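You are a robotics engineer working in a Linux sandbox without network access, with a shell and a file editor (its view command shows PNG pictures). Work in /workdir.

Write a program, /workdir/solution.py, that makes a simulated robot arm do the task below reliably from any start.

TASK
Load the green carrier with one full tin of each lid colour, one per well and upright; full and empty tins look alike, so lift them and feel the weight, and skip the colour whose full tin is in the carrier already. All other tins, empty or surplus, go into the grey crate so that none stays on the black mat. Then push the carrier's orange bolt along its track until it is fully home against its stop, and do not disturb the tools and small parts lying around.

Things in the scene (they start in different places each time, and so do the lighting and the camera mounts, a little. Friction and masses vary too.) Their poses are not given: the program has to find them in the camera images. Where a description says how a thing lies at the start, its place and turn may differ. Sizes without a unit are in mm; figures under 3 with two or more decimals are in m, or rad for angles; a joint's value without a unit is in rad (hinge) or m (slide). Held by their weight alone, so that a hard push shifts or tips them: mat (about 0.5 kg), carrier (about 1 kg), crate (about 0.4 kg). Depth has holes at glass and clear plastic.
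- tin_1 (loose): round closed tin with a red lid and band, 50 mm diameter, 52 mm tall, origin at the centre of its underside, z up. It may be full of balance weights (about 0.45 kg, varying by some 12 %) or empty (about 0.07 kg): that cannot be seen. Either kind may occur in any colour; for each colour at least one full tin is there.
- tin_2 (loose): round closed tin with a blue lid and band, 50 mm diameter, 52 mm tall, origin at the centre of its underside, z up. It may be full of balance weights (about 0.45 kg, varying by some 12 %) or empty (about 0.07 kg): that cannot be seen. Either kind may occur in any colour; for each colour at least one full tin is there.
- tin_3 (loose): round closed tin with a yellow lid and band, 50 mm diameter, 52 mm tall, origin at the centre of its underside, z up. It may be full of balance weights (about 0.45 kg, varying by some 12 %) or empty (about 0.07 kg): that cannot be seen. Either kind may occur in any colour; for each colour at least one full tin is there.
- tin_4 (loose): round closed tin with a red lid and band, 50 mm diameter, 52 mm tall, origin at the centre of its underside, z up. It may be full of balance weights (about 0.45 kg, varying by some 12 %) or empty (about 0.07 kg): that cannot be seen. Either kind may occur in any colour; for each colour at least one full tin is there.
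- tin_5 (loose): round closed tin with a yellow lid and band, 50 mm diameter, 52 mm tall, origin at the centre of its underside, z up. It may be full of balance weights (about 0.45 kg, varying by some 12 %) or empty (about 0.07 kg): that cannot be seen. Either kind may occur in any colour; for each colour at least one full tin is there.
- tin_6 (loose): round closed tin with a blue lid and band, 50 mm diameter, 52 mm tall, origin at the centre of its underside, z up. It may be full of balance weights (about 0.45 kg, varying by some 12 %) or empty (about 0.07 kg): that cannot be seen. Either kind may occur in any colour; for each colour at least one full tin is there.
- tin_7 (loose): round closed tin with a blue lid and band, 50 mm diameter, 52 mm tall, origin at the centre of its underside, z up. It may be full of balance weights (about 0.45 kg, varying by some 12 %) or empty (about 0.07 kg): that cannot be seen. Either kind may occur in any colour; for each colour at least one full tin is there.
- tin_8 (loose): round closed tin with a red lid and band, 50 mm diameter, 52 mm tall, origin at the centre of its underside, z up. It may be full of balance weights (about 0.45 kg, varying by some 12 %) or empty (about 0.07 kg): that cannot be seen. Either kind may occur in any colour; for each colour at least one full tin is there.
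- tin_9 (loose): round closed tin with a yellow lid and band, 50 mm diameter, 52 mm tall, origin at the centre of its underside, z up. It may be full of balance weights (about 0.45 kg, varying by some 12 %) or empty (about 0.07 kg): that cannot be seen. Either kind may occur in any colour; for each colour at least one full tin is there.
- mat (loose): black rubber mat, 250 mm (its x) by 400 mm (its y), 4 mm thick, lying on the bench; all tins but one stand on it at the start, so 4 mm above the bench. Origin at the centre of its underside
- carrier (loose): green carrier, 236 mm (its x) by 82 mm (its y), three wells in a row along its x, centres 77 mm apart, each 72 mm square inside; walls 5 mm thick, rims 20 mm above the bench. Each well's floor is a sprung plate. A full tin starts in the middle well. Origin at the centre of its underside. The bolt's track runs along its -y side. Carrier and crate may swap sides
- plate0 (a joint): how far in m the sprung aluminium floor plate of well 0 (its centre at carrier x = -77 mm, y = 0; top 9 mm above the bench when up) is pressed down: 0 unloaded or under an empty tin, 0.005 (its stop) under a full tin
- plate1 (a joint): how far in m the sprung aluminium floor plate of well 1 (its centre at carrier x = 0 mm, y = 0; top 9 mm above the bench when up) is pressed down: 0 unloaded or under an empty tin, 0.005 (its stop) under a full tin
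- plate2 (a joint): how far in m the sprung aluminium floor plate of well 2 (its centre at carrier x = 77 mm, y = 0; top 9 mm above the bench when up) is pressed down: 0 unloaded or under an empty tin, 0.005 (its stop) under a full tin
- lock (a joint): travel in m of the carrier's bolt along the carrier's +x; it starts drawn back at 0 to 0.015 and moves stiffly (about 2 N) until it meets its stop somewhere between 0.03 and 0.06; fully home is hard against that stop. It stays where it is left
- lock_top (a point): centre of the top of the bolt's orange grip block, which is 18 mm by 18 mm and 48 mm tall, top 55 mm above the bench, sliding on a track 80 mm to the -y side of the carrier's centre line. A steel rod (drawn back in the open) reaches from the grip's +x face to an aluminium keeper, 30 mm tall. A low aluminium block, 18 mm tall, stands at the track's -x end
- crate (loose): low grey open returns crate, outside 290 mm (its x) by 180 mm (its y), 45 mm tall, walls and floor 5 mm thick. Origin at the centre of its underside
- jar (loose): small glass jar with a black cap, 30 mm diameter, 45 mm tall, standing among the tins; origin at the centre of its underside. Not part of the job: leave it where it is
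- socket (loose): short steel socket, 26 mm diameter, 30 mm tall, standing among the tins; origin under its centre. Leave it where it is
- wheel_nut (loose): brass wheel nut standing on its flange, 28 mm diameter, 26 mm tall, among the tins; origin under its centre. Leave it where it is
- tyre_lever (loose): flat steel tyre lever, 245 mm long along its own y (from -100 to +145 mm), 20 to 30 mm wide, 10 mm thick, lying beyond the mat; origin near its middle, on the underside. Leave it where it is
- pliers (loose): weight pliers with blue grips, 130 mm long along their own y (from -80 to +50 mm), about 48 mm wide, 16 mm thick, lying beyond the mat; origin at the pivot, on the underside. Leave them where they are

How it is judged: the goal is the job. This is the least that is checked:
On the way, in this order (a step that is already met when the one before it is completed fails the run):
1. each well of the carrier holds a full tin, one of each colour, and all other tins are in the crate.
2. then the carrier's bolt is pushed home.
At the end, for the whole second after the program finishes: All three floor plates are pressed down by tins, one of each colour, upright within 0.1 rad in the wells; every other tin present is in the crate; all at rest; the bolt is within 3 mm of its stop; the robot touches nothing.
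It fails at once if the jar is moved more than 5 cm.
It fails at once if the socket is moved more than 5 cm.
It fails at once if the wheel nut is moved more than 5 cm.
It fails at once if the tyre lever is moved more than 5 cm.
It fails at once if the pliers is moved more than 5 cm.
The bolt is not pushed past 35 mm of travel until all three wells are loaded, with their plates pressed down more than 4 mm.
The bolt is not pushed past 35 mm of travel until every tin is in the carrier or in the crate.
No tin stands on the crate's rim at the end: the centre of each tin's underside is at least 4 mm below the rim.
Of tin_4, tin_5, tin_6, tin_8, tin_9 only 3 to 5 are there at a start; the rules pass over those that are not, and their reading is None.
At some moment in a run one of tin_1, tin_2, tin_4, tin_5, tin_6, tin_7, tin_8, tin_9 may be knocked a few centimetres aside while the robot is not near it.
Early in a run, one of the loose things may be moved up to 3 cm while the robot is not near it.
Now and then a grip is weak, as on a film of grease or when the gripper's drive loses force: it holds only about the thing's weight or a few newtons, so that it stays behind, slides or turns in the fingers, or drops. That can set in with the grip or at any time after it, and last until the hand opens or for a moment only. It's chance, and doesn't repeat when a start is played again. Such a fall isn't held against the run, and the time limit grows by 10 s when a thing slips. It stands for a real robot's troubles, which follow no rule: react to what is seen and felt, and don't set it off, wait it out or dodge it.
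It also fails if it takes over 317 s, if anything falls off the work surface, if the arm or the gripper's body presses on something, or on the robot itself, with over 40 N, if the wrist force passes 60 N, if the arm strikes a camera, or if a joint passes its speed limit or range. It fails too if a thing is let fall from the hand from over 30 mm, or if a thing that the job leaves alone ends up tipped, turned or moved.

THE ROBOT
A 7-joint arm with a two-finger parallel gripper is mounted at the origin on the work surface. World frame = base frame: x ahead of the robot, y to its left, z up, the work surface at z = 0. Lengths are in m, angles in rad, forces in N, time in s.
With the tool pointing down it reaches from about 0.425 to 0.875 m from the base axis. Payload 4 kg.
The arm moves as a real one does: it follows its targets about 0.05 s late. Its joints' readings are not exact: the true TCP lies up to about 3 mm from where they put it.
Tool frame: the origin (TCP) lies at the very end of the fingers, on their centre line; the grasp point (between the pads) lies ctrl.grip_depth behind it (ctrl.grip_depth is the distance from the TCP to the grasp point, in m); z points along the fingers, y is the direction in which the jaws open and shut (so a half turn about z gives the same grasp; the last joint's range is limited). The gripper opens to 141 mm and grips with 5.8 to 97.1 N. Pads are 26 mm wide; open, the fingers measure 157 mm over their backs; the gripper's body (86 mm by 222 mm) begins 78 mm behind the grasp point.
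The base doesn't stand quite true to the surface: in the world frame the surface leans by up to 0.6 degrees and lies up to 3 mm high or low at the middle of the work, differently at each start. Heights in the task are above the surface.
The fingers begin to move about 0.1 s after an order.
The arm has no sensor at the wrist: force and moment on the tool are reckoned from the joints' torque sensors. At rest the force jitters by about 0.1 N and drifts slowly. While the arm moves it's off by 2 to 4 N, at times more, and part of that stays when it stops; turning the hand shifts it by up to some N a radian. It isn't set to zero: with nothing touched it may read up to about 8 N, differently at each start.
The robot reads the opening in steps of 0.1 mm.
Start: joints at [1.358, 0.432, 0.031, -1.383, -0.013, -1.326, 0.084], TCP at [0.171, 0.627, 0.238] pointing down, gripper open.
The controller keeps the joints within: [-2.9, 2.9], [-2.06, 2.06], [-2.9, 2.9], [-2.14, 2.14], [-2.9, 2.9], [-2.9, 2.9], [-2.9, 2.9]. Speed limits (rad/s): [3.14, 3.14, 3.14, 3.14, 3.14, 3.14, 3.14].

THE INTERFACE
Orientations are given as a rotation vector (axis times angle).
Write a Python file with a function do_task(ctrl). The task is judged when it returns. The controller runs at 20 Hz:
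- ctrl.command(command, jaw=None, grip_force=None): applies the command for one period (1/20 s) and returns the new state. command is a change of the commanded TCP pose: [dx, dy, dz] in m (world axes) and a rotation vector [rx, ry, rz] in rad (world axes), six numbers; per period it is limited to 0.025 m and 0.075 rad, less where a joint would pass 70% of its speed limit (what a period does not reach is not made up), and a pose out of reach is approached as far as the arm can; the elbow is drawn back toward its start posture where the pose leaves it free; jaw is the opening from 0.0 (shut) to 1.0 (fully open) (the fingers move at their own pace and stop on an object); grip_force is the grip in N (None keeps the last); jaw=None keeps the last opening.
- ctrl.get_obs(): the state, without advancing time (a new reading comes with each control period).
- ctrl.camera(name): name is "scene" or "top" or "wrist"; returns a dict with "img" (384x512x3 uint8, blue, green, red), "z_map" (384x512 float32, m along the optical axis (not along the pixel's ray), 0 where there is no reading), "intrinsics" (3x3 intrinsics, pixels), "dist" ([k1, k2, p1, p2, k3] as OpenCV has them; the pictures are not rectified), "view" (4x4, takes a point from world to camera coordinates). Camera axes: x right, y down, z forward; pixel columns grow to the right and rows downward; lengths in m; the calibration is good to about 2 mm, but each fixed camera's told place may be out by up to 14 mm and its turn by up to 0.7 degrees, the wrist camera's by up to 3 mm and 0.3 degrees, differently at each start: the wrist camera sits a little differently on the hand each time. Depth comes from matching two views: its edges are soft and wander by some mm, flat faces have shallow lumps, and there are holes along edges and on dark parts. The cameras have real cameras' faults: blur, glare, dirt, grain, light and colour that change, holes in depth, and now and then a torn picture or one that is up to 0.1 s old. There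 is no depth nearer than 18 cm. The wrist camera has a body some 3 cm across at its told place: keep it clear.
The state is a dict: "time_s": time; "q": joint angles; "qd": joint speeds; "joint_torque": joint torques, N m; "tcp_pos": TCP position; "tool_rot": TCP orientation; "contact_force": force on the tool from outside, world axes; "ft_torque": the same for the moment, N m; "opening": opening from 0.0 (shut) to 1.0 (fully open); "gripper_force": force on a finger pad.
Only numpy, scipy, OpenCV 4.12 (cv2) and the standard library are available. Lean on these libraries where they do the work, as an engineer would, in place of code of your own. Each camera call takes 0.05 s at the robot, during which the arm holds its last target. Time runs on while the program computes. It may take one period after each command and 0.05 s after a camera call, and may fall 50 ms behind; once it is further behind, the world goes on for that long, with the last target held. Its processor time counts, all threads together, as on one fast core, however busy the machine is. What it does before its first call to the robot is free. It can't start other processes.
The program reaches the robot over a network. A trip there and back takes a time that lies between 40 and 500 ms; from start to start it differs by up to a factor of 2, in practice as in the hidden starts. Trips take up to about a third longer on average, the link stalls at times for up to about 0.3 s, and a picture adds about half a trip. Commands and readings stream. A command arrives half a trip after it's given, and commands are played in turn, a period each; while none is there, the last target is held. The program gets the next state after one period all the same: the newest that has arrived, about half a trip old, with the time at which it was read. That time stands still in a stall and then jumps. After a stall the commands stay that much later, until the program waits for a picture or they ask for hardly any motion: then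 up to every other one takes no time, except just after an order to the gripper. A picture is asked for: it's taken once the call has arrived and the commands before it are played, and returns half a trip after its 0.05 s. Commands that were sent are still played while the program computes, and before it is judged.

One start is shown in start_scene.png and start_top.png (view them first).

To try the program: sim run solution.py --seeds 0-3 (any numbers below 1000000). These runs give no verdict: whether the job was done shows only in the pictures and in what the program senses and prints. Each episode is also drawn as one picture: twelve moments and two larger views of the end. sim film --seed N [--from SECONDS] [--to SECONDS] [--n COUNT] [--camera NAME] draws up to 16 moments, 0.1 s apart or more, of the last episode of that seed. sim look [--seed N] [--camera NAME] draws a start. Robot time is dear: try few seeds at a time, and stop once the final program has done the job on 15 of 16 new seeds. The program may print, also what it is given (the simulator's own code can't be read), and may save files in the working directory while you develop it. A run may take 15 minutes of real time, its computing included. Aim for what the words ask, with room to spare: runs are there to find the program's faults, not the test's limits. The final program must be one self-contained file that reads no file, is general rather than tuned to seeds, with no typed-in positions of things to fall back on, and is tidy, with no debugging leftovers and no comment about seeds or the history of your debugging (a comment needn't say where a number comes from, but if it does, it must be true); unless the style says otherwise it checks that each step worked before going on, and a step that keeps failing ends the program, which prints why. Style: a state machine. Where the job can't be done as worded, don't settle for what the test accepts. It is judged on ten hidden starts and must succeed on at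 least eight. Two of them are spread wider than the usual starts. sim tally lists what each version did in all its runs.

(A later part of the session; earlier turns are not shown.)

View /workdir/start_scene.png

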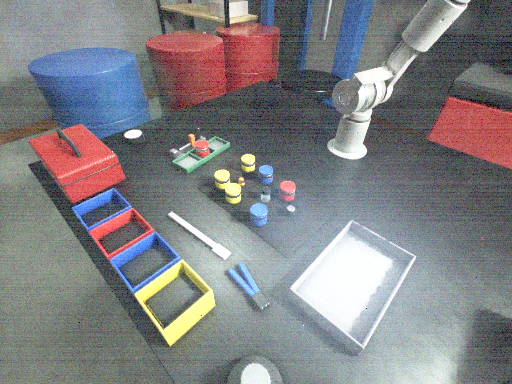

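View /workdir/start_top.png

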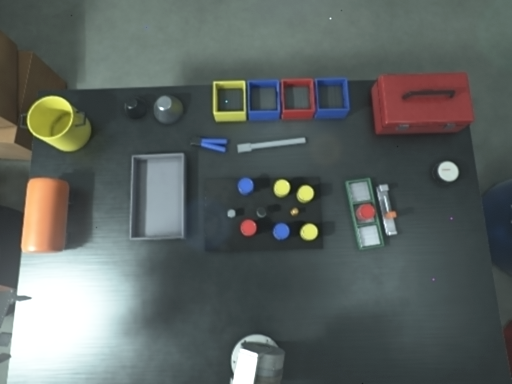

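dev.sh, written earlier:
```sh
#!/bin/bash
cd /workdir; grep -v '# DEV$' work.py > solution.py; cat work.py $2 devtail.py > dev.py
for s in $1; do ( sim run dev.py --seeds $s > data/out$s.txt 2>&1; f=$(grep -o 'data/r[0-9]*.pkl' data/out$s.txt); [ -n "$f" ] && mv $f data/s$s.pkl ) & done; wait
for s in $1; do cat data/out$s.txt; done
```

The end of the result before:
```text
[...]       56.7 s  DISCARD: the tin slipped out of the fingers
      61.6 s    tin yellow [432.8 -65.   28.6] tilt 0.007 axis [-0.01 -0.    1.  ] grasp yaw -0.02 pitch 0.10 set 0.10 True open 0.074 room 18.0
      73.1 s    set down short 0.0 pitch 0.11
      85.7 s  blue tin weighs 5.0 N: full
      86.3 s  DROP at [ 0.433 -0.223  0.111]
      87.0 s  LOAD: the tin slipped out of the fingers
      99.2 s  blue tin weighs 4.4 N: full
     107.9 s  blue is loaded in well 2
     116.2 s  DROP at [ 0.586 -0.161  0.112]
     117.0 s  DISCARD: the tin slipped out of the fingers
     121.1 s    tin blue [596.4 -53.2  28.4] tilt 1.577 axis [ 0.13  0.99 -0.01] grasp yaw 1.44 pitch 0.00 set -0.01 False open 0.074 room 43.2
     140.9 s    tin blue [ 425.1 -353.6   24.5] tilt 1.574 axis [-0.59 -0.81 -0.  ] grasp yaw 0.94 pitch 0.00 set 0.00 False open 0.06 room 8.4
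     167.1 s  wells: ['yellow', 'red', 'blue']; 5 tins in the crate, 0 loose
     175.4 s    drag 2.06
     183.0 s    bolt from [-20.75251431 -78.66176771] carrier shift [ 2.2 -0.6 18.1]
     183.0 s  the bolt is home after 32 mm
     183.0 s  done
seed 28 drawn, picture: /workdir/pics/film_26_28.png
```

```bash
cd /workdir && cat scen_lay.py; cat scen_flip.py
```

View /workdir/pics/film_26_28.png

```text


def _scenario(job):
    """lay two tins down on purpose (one of them then stood on its head), then sort as usual"""
    job.survey(); job.slips=1
    global plan_grasp
    real=plan_grasp
    def flipped(tin,obs,must,yaw):
        f=Tin(tin.centre,-tin.axis); return real(f,obs,True,yaw)
    def turn(xy):
        job.target=min(job.sort_blobs()[0],key=lambda b:gap(b.xy,xy))
        job.measure(); job.grasp(); xy=job.parking_spot()[0]; job.park(); return xy
    plan_grasp=flipped
    for n in (1,2):
        c=[b for b in job.sort_blobs()[0] if b.level and job.wanted(job.bench.colour_at(b.xy))]
        xy=max(c,key=lambda b:b.xy[0]).xy
        for _ in range(n): xy=turn(xy)
    plan_grasp=real
    job.say('--- scenario set')
    job.survey=lambda: State.CHOOSE
    job.wanted=lambda c: True if job.tin.tilt>.5 else c not in job.wells
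    job.choose0=job.choose
    def choose():
        odd=[b for b in job.sort_blobs()[0] if not b.level or job.bench.shows_bare_metal(b.xy,b.top)]
        if not odd: return State.DONE
        job.target=odd[0]; return State.MEASURE
    job.choose=choose
    job.run()


def _scenario(job):
    """stand one tin on its head on purpose, then handle it as usual"""
    job.survey(); job.slips=1
    real=job.lid_is_down
    job.lid_is_down=lambda t: not real(t)
    c=[b for b in job.sort_blobs()[0] if b.level and job.wanted(job.bench.colour_at(b.xy))]
    xy=max(c,key=lambda b:b.xy[0]).xy
    for _ in range(2):
        job.target=min(job.sort_blobs()[0],key=lambda b:gap(b.xy,xy))
        job.measure(); job.grasp(); xy=job.parking_spot()[0]; job.park()
    job.lid_is_down=real
    job.say('--- scenario set')
    job.survey=lambda: State.CHOOSE
    def choose():
        odd=[b for b in job.sort_blobs()[0] if not b.level or job.bench.shows_bare_metal(b.xy,b.top)]
        if not odd: return State.DONE
        job.target=odd[0]; return State.MEASURE
    job.choose=choose
    job.run()
```

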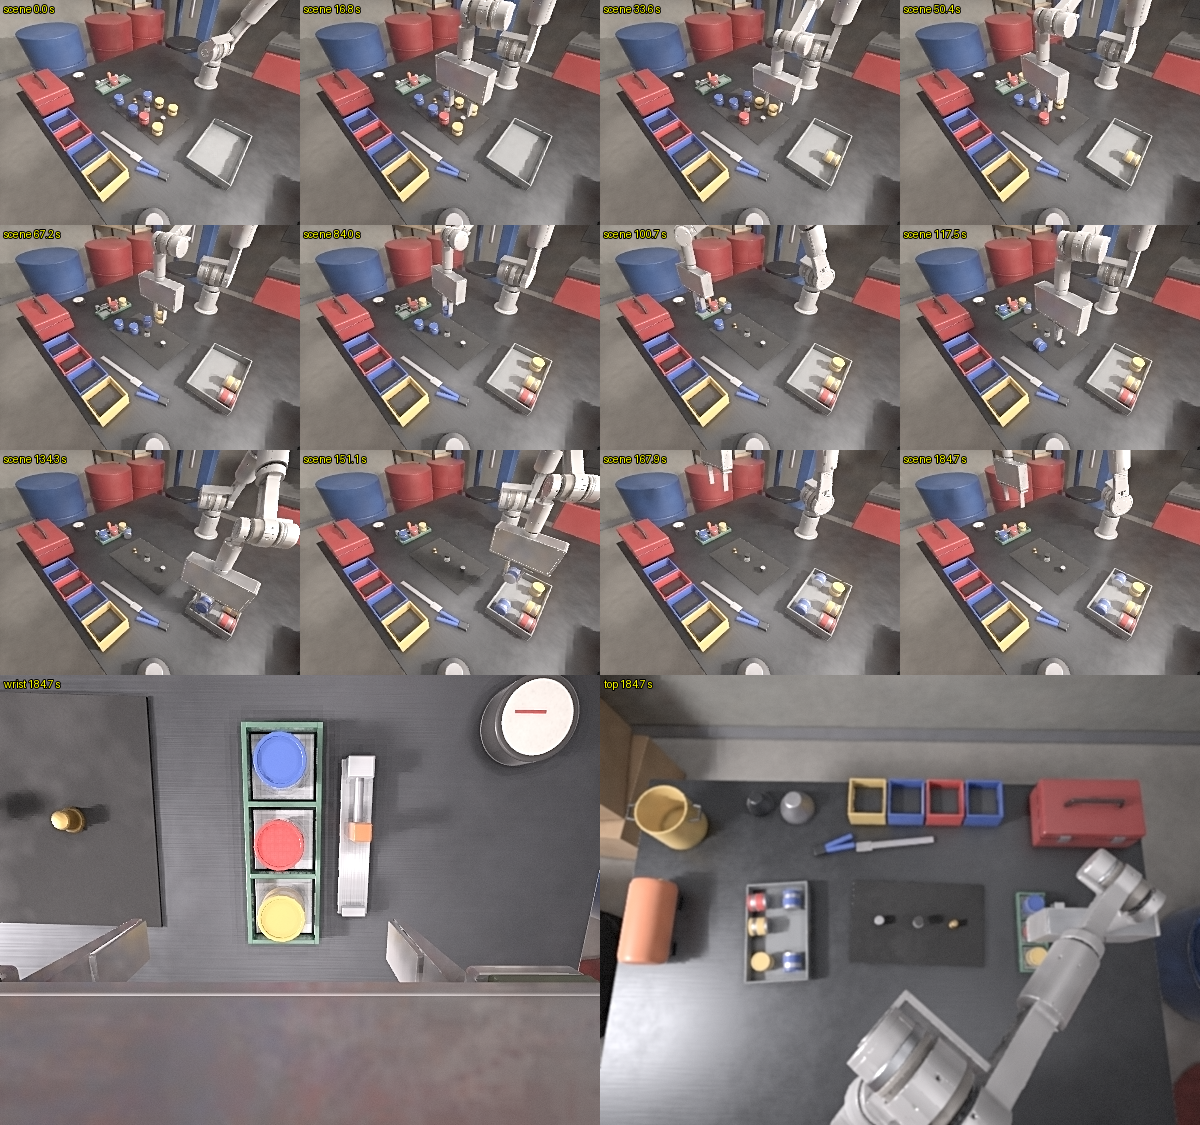

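```bash
cd /workdir && cat > scen_well.py <<'EOF'


def _scenario(job):
    """lay a tin down in a free well on purpose, then handle it as usual"""
    job.survey(); job.slips=1
    global plan_grasp
    real=plan_grasp
    def flipped(tin,obs,must,yaw):
        f=Tin(tin.centre,-tin.axis); return real(f,obs,True,yaw)
    plan_grasp=flipped
    c=[b for b in job.sort_blobs()[0] if b.level and job.wanted(job.bench.colour_at(b.xy))]
    job.target=max(c,key=lambda b:b.xy[0])
    job.measure(); job.grasp(); xy=job.parking_spot()[0]; job.park()
    plan_grasp=lambda t,o,m,y: real(t,o,False,y)
    job.target=min(job.sort_blobs()[0],key=lambda b:gap(b.xy,xy))
    job.measure(); job.grasp()
    yaw=outward_yaw(job.carrier.yaw,job.carrier.xy)
    job.carry(job.well(2),yaw); job.set_down(job.well(2),yaw,0.018); job.inspect(job.carrier)
    plan_grasp=real
    job.say('--- scenario set')
    job.survey=lambda: State.CHOOSE
    ch=job.choose
    def choose():
        odd=[b for b in job.sort_blobs()[0] if not b.level]
        return ch() if odd else State.DONE
    job.choose=choose
    job.run()
EOF
./dev.sh "29" scen_well.py
```

```text
seed 29: ran (170.74 s, 2.94 s of it while the program computed)
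  peaks (forces smoothed over 0.04 s; joint_speed as a share of its limit): {'wrist_N': 6.14, 'joint_speed': 0.45}
  printed:
       9.1 s    carrier [0.4794743  0.44112584] -0.063 0.66 crate [ 0.56306349 -0.44116913] -0.030 0.78
      15.3 s    inspect carrier score 0.60 [480.6 443.2] -0.063
      15.3 s    well 1: yellow underside 3.6 tilt 0.009 at [3.3 1.9]
      15.3 s  yellow is loaded already; to sort: blue, red, red, yellow, blue, yellow, blue, red
      17.9 s    tin blue [651.  -55.4  28.6] tilt 0.004 axis [-0. -0.  1.] grasp yaw -0.08 pitch 0.80 set -0.77 False open 0.074 room 20.4
      29.1 s    held [10.5  1.4 -4.1] [-0.71  -0.008 -0.704] share 1.00 n 2264 expected [10.4 -0.  -1.4] [-0.72   0.001 -0.694]
      31.4 s    set down short 0.0 pitch -0.77
      32.6 s  blue tin is put down lying
      36.7 s    profile 0.00 0.00 0.25 0.87 0.93 0.90 0.88 0.71 0.13 0.00 0.01 0.46 0.78 0.76
      36.7 s    tin blue [624.7 287.4  24.6] tilt 1.570 axis [-0.94  0.34  0.  ] grasp yaw -0.35 pitch 0.00 set -0.00 False open 0.074 room 67.9
      46.1 s    set down short 0.0 pitch -0.00
      49.2 s    inspect carrier score 0.58 [480.1 443.1] -0.062
      49.2 s  --- scenario set
      51.3 s    profile 0.01 0.00 0.27 0.81 0.80 0.81 0.80 0.69 0.09 0.00 0.01 0.52 0.73 0.67
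      51.3 s    tin blue [556.9 435.6  28.5] tilt 1.568 axis [-1.    0.05  0.  ] grasp yaw 1.52 pitch 0.00 set 0.00 False open 0.06 room 10.0
      58.1 s  GRASP: the tin slipped out of the fingers
      63.7 s    inspect carrier score 0.57 [480.2 443.2] -0.060
      63.7 s    well 1: yellow underside 3.6 tilt 0.010 at [3.  1.9]
      65.1 s    profile 0.64 0.73 0.61 0.28 0.02 0.04 0.36 0.68 0.79 0.79 0.79 0.53 0.19 0.00
      65.1 s    tin blue [552.4 435.9  28.6] tilt 1.578 axis [-1.    0.04 -0.01] grasp yaw 1.53 pitch 0.00 set 0.00 False open 0.06 room 6.0
      73.7 s    held [ 0.1 -0.   2.5] [-0.009 -1.     0.015] share 1.00 n 3932 expected [ 0. -0.  3.] [-0.    -1.     0.007]
      75.5 s    set down short 0.0 pitch 0.00
      76.6 s  blue tin is put down lying
      81.1 s    tin red [ 519.9 -179.9   28.6] tilt 0.004 axis [0. 0. 1.] grasp yaw -0.73 pitch 0.00 set 0.00 True open 0.074 room 28.4
      89.3 s  red tin weighs 5.2 N: full
      93.7 s    held [-0.   0.1  2.4] [-0.01   0.002 -1.   ] share 0.99 n 3374 expected [-0.   0.1  3. ] [ 0.001 -0.004 -1.   ]
      93.7 s    carrier shift [-0.2  0.7 -2.1] score 0.40
      96.7 s    set down short 0.0 pitch 0.01
      99.0 s    inspect carrier score 0.58 [480.2 443.2] -0.061
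      99.0 s    well 0: red underside 3.6 tilt 0.008 at [-76.3  -0.7]
      99.0 s    well 1: yellow underside 3.5 tilt 0.007 at [3.5 1.6]
      99.0 s  red is loaded in well 0
     101.9 s    tin yellow [ 657.7 -147.3   28.8] tilt 0.006 axis [-0.01 -0.    1.  ] grasp yaw -0.09 pitch 0.00 set 0.00 True open 0.074 room 64.4
     109.6 s    held [ 0.1 -0.   3. ] [-0.    -0.008 -1.   ] share 0.99 n 3573 expected [ 0.1 -0.   3. ] [-0.006  0.001 -1.   ]
     109.6 s    crate shift [-0.3 -2.6  0.1] score 0.28
     112.5 s    set down short 0.0 pitch 0.00
     115.0 s    inspect crate score 0.74 [ 562.2 -442.3] -0.033
     115.0 s  yellow tin is in the crate
     115.0 s    at [ 91. -41.]
     117.5 s    tin blue [ 500.  -103.8   28.8] tilt 0.003 axis [-0. -0.  1.] grasp yaw -0.07 pitch 0.00 set 0.00 True open 0.074 room 44.8
     124.6 s  blue tin weighs 1.2 N: empty
     127.2 s    held [1.8 0.2 3.1] [-0.002 -0.011 -1.   ] share 0.99 n 3524 expected [ 0. -0.  3.] [-0.003  0.001 -1.   ]
     127.2 s    crate shift [-0.7 -0.8  6.1] score 0.45
     130.0 s    set down short 0.0 pitch 0.00
     132.3 s    inspect crate score 0.74 [ 562.1 -442.2] -0.032
     132.3 s  blue tin is in the crate
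     132.3 s    at [ -0. -41.]
     135.6 s    tin yellow [618.6  -9.5  28.7] tilt 0.004 axis [-0. -0.  1.] grasp yaw -0.02 pitch 0.00 set 0.00 True open 0.074 room 38.4
     143.9 s    held [ 1.1 -0.   3. ] [-0.003 -0.007 -1.   ] share 0.99 n 3565 expected [ 0. -0.  3.] [-0.003  0.003 -1.   ]
     143.9 s    crate shift [ 3.5 -0.3  4. ] score 0.31
     146.7 s    set down short 0.0 pitch 0.00
     149.4 s    inspect crate score 0.74 [ 562.2 -442.2] -0.033
     149.4 s  yellow tin is in the crate
     149.4 s    at [-86. -41.]
     153.1 s    tin red [462.8  32.2  28.8] tilt 0.004 axis [-0. -0.  1.] grasp yaw 1.12 pitch 0.00 set 0.00 True open 0.074 room 28.4
     163.2 s    held [0.4 0.3 3.1] [ 0.01  -0.006 -1.   ] share 0.99 n 3692 expected [ 0.1 -0.   3. ] [-0.004  0.001 -1.   ]
     163.2 s    crate shift [ 1.1  1.3 -1. ] score 0.28
     166.7 s    set down short 0.0 pitch -0.01
     169.2 s    inspect crate score 0.75 [ 562.1 -442.1] -0.032
     169.2 s  red tin is in the crate
     169.2 s    at [ 1. 41.]
     169.2 s  done
    SAVED data/r934010768.pkl
seed 29 drawn, picture: /workdir/pics/film_27_29.png
1 run
```

View /workdir/pics/film_27_29.png

```bash
cd /workdir && python3 - <<'EOF'
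import pickle,numpy as np
d=pickle.load(open('data/s29.pkl','rb'))
for o in d['log']:
    if 55.5<o['time_s']<58.6 or 75<o['time_s']<77: print(round(o['time_s'],2),np.round(o['tcp_pos']*1000,1),round(o['opening']*141,1),round(o['gripper_force'],1),np.round(o['contact_force'],1))
EOF
```

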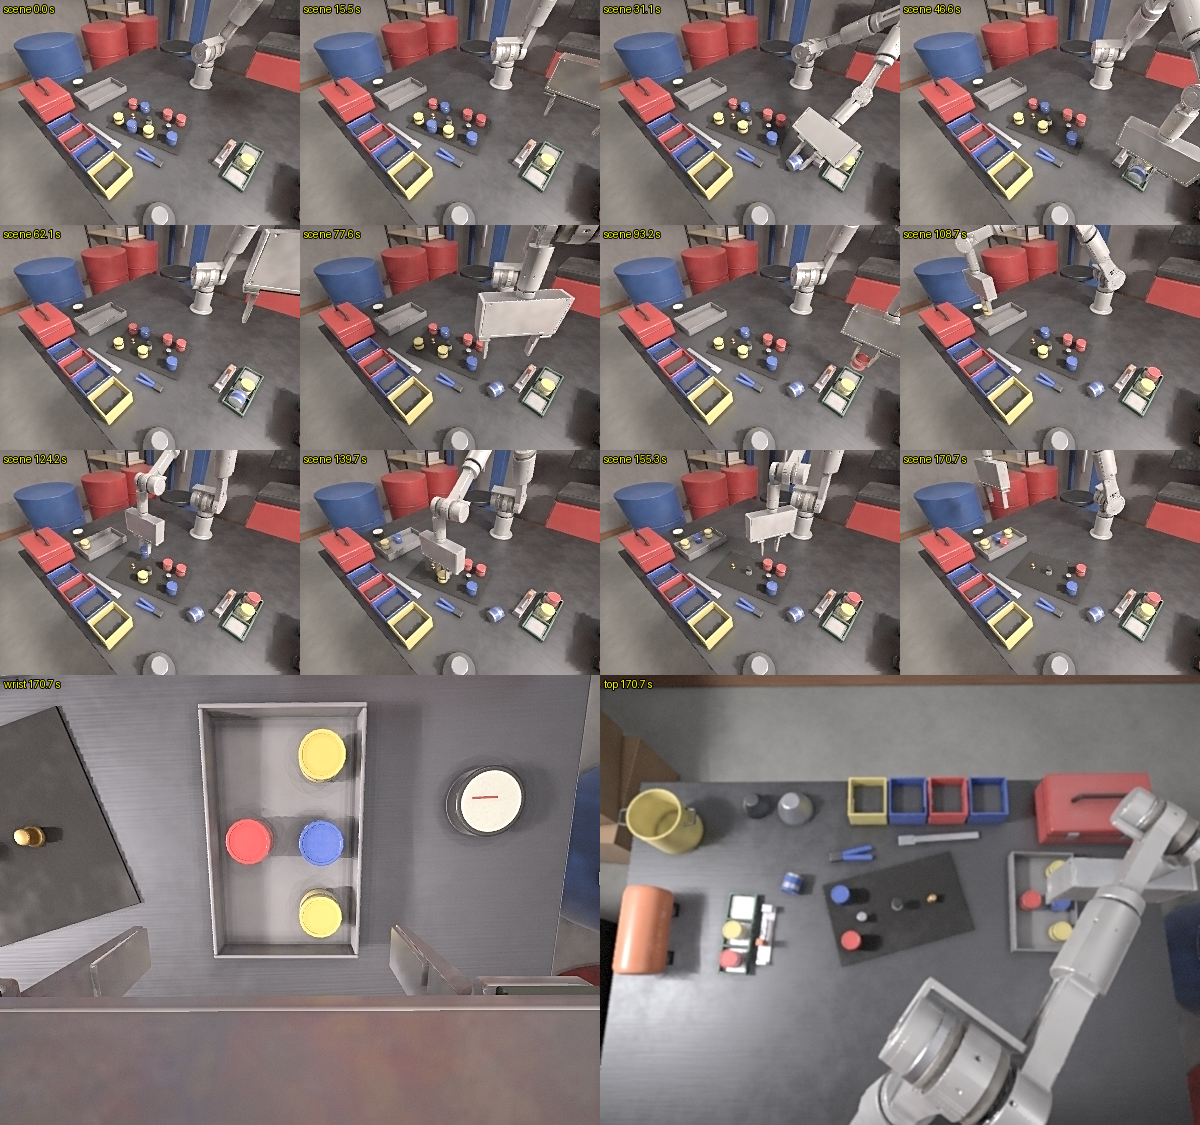

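```text
55.54 [557.1 435.9  72.8] 60.0 0.0 [-0.7  3.3  0.9]
55.59 [557.1 435.9  68.4] 60.0 0.0 [-2.   2.6  0.5]
55.64 [557.  435.8  64.3] 60.0 0.0 [-1.3  2.2  0. ]
55.69 [557.  435.8  60.7] 60.0 0.0 [-1.7  2.5  1. ]
55.74 [557.  435.8  57.6] 60.0 0.0 [-2.2  3.4  0.8]
55.79 [556.9 435.8  55.1] 60.0 0.0 [-3.9  3.7 -0.2]
55.84 [557.  435.8  53.1] 60.0 0.0 [-4.1  3.4 -0.9]
55.89 [557.  435.8  51.7] 60.0 0.0 [-3.   5.  -0.8]
55.94 [557.  435.8  50.8] 60.0 0.0 [-3.   4.6 -1.2]
55.99 [557.  435.8  50.4] 60.0 0.0 [-2.8  5.2 -1.1]
56.04 [557.  435.8  50.2] 60.0 0.0 [-2.7  5.7 -0.7]
56.09 [556.9 435.7  50.1] 60.0 0.0 [-2.6  5.9 -0.4]
56.14 [556.7 435.5  50. ] 60.0 0.0 [-2.5  6.  -0. ]
56.19 [556.6 435.4  49.9] 60.0 0.0 [-2.2  6.1 -0.3]
56.24 [556.5 435.3  49.8] 60.0 0.0 [-1.8  6.3  0.1]
56.29 [556.3 435.2  49.6] 60.0 0.0 [-2.5  6.2 -0.2]
56.34 [556.3 435.2  49.1] 60.0 0.0 [-2.6  6.7 -0.6]
56.39 [556.5 435.3  48.3] 60.0 0.0 [-2.8  5.7 -0.8]
56.44 [556.9 435.6  47.1] 60.0 0.0 [-2.8  3.9  0.9]
56.49 [557.4 436.1  45.5] 60.0 0.0 [-2.7  4.  -0.3]
56.54 [557.8 436.5  43.4] 60.0 0.0 [-2.4  3.1  0.5]
56.59 [557.9 436.6  40.8] 60.0 0.0 [-3.   2.6 -0.2]
56.64 [557.7 436.5  38.1] 60.0 0.0 [-3.6  2.7 -0.5]
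56.69 [557.5 436.3  35.6] 60.0 0.0 [-3.9  2.2 -1.1]
56.74 [557.3 436.1  33.6] 60.0 0.0 [-4.   3.2 -1.4]
56.79 [557.2 436.   32.2] 60.0 0.0 [-3.9  3.2 -1.7]
56.84 [557.1 435.9  31.4] 60.0 0.0 [-4.   4.1 -1. ]
56.89 [557.1 435.9  31.1] 60.0 0.0 [-2.9  4.  -0.5]
56.94 [557.1 435.9  31.1] 60.0 0.0 [-3.3  4.3 -0.2]
56.99 [557.  435.8  31.1] 60.0 0.0 [-3.   4.6 -0. ]
57.04 [556.9 435.7  31. ] 60.0 0.0 [-2.5  4.4 -0.2]
57.09 [556.8 435.6  31. ] 60.0 0.0 [-2.6  4.7 -0.3]
57.14 [556.7 435.5  30.9] 60.0 0.0 [-2.5  4.8 -0.7]
57.19 [556.6 435.5  30.8] 56.9 0.0 [-2.5  5.3 -0.5]
57.24 [557.4 435.9  30.8] 52.1 22.1 [-2.4  5.5 -0. ]
57.29 [557.3 435.8  30.8] 52.1 22.0 [-1.8  4.6 -0.2]
57.34 [557.3 435.8  30.8] 52.1 22.0 [-1.9  5.1  0.7]
57.39 [557.2 435.7  30.7] 52.1 22.0 [-1.9  5.   1.2]
57.44 [557.1 435.5  30.7] 52.1 21.5 [-2.2  4.2  0.9]
57.49 [557.1 435.5  30.7] 52.1 21.4 [-2.3  3.8  0.1]
57.54 [556.9 435.4  30.7] 52.1 21.4 [-2.4  3.4 -2.5]
57.59 [556.2 435.2  30.9] 52.1 21.4 [-3.8  2.6 -1.9]
57.64 [555.8 435.1  31.4] 52.1 21.4 [-2.4  2.6 -3.1]
57.69 [555.5 434.9  32.2] 52.1 21.4 [-1.8  3.1 -4.1]
57.74 [555.2 434.6  34. ] 52.1 21.4 [-2.5  1.9 -6.6]
57.79 [555.2 434.5  37.7] 52.1 21.4 [-3.3  1.  -5.5]
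57.84 [555.1 434.7  42.4] 52.0 21.4 [-3.7  2.3 -5.7]
57.89 [554.9 434.7  48. ] 51.8 21.4 [-4.1  2.5 -3.7]
57.94 [555.8 435.   54.2] 44.6 0.0 [-3.1  1.8 -2.9]
57.99 [557.2 435.9  60.9] 30.3 0.0 [-1.8  4.1 -1.9]
58.04 [557.5 436.1  67.4] 16.1 0.0 [-2.3  2.1 -1. ]
58.09 [557.5 436.1  73.3] 5.7 0.0 [-0.5  2.7 -1. ]
58.14 [557.7 436.3  77.9] 2.0 0.0 [-1.5  1.4 -0.9]
58.19 [557.7 436.3  80.7] 0.7 0.0 [-1.8  1.  -0.7]
58.24 [557.6 436.2  81.8] 0.4 0.0 [-1.8  1.8 -0.7]
58.29 [557.3 436.   81.7] 0.4 0.0 [-2.3  2.1 -1.4]
58.34 [556.8 435.7  81.8] 0.4 0.0 [-2.2  2.2 -2.3]
58.39 [556.5 435.5  82.9] 0.4 0.0 [-1.8  2.8 -3.4]
58.44 [556.4 435.4  85.4] 0.4 0.0 [-1.8  3.2 -3.4]
58.49 [556.5 435.4  89.2] 0.4 0.0 [-3.1  2.8 -2.7]
58.54 [556.6 435.5  94.2] 0.4 0.0 [-2.9  4.  -3.3]
58.59 [556.8 435.6 100. ] 0.4 0.0 [-1.7  3.7 -2.1]
75.02 [625.3 290.6  41.2] 52.1 14.0 [-1.2  2.5 -5.9]
75.07 [625.3 290.6  38. ] 52.1 14.0 [-0.4  3.6 -5. ]
75.12 [625.3 290.6  35.4] 52.1 14.0 [-1.3  2.7 -4.9]
75.17 [625.4 290.6  33.2] 52.1 14.0 [-1.1  0.9 -5.2]
75.22 [625.4 290.6  31.5] 52.1 14.0 [-1.5  0.3 -4.1]
75.27 [625.4 290.6  30.4] 52.1 14.0 [-1.2  1.2 -3.9]
75.32 [625.5 290.7  29.7] 52.1 14.0 [-1.5  0.8 -3.3]
75.37 [625.5 290.7  29.3] 52.1 14.0 [-1.2  0.9 -3.5]
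75.42 [625.6 290.7  29.2] 52.1 14.0 [-1.7  1.2 -3.2]
75.47 [625.6 290.7  29.2] 52.1 14.0 [-1.4  1.3 -3.2]
75.52 [625.6 290.7  29.2] 52.1 14.0 [-1.5  1.2 -3.4]
75.57 [625.6 290.7  29.1] 52.1 14.0 [-1.6  1.3 -3.5]
75.62 [625.6 290.7  29.1] 52.1 14.0 [-1.5  1.5 -3.6]
75.67 [626.  290.8  29.5] 55.2 0.0 [-2.   1.4  1. ]
75.72 [626.4 290.8  29.2] 58.9 0.0 [-0.9  2.1 -0.7]
75.77 [626.5 290.9  29.4] 60.3 0.0 [-1.7  2.2  0.1]
75.82 [626.5 291.   29.3] 60.7 0.0 [-1.4  2.4 -0.3]
75.87 [626.3 291.   29.2] 60.9 0.0 [-1.9  2.4 -0.9]
75.92 [626.4 291.   29.3] 60.9 0.0 [-1.8  2.4 -0. ]
75.97 [626.1 290.9  29.2] 60.9 0.0 [-1.6  3.1 -1. ]
76.02 [625.5 290.7  29.6] 60.9 0.0 [-1.4  2.7 -1.5]
76.07 [623.9 290.   31.8] 61.1 0.0 [-1.8  2.7 -1.2]
76.12 [622.2 289.   36.5] 61.1 0.0 [-0.6  2.5 -1.5]
76.17 [622.  288.8  43.1] 61.1 0.0 [-2.2  2.6 -1.8]
76.22 [623.1 289.3  51.1] 61.1 0.0 [-1.7  2.9 -2.6]
76.27 [624.1 289.8  59.8] 61.1 0.0 [-2.9  2.4 -1.3]
76.32 [625.  290.3  68.3] 61.1 0.0 [-1.2  2.6 -1.2]
76.37 [625.6 290.6  76.4] 61.1 0.0 [-2.8  0.9  1.2]
76.42 [625.9 290.8  83.7] 61.1 0.0 [-2.1  0.2  0.1]
76.47 [626.  290.9  89.7] 61.1 0.0 [-2.2  3.4  0.1]
76.52 [626.1 290.9  94.2] 61.1 0.0 [-0.6  1.9  0.4]
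76.57 [626.  290.9  97.3] 61.1 0.0 [-1.5  2.1  1.3]
76.62 [625.9 290.9  98.9] 61.1 0.0 [-1.4  1.6  0.9]
76.67 [625.7 290.8  99.3] 61.1 0.0 [-1.9  1.2  0.3]
76.72 [625.5 290.7  99.2] 61.1 0.0 [-1.7  0.5 -0.2]
76.77 [625.5 290.7  99.3] 61.1 0.0 [-1.3  0.7  0.3]
76.82 [625.3 290.6  99.3] 64.1 0.0 [-1.1  0.6 -0.4]
76.87 [625.  290.5  99.8] 69.8 0.0 [-2.1  0.6  0.1]
76.92 [624.7 290.3 101.3] 76.5 0.0 [-1.1  1.8 -1. ]
76.97 [624.4 290.2 103.6] 83.4 0.0 [-2.1  2.6 -2.5]
```

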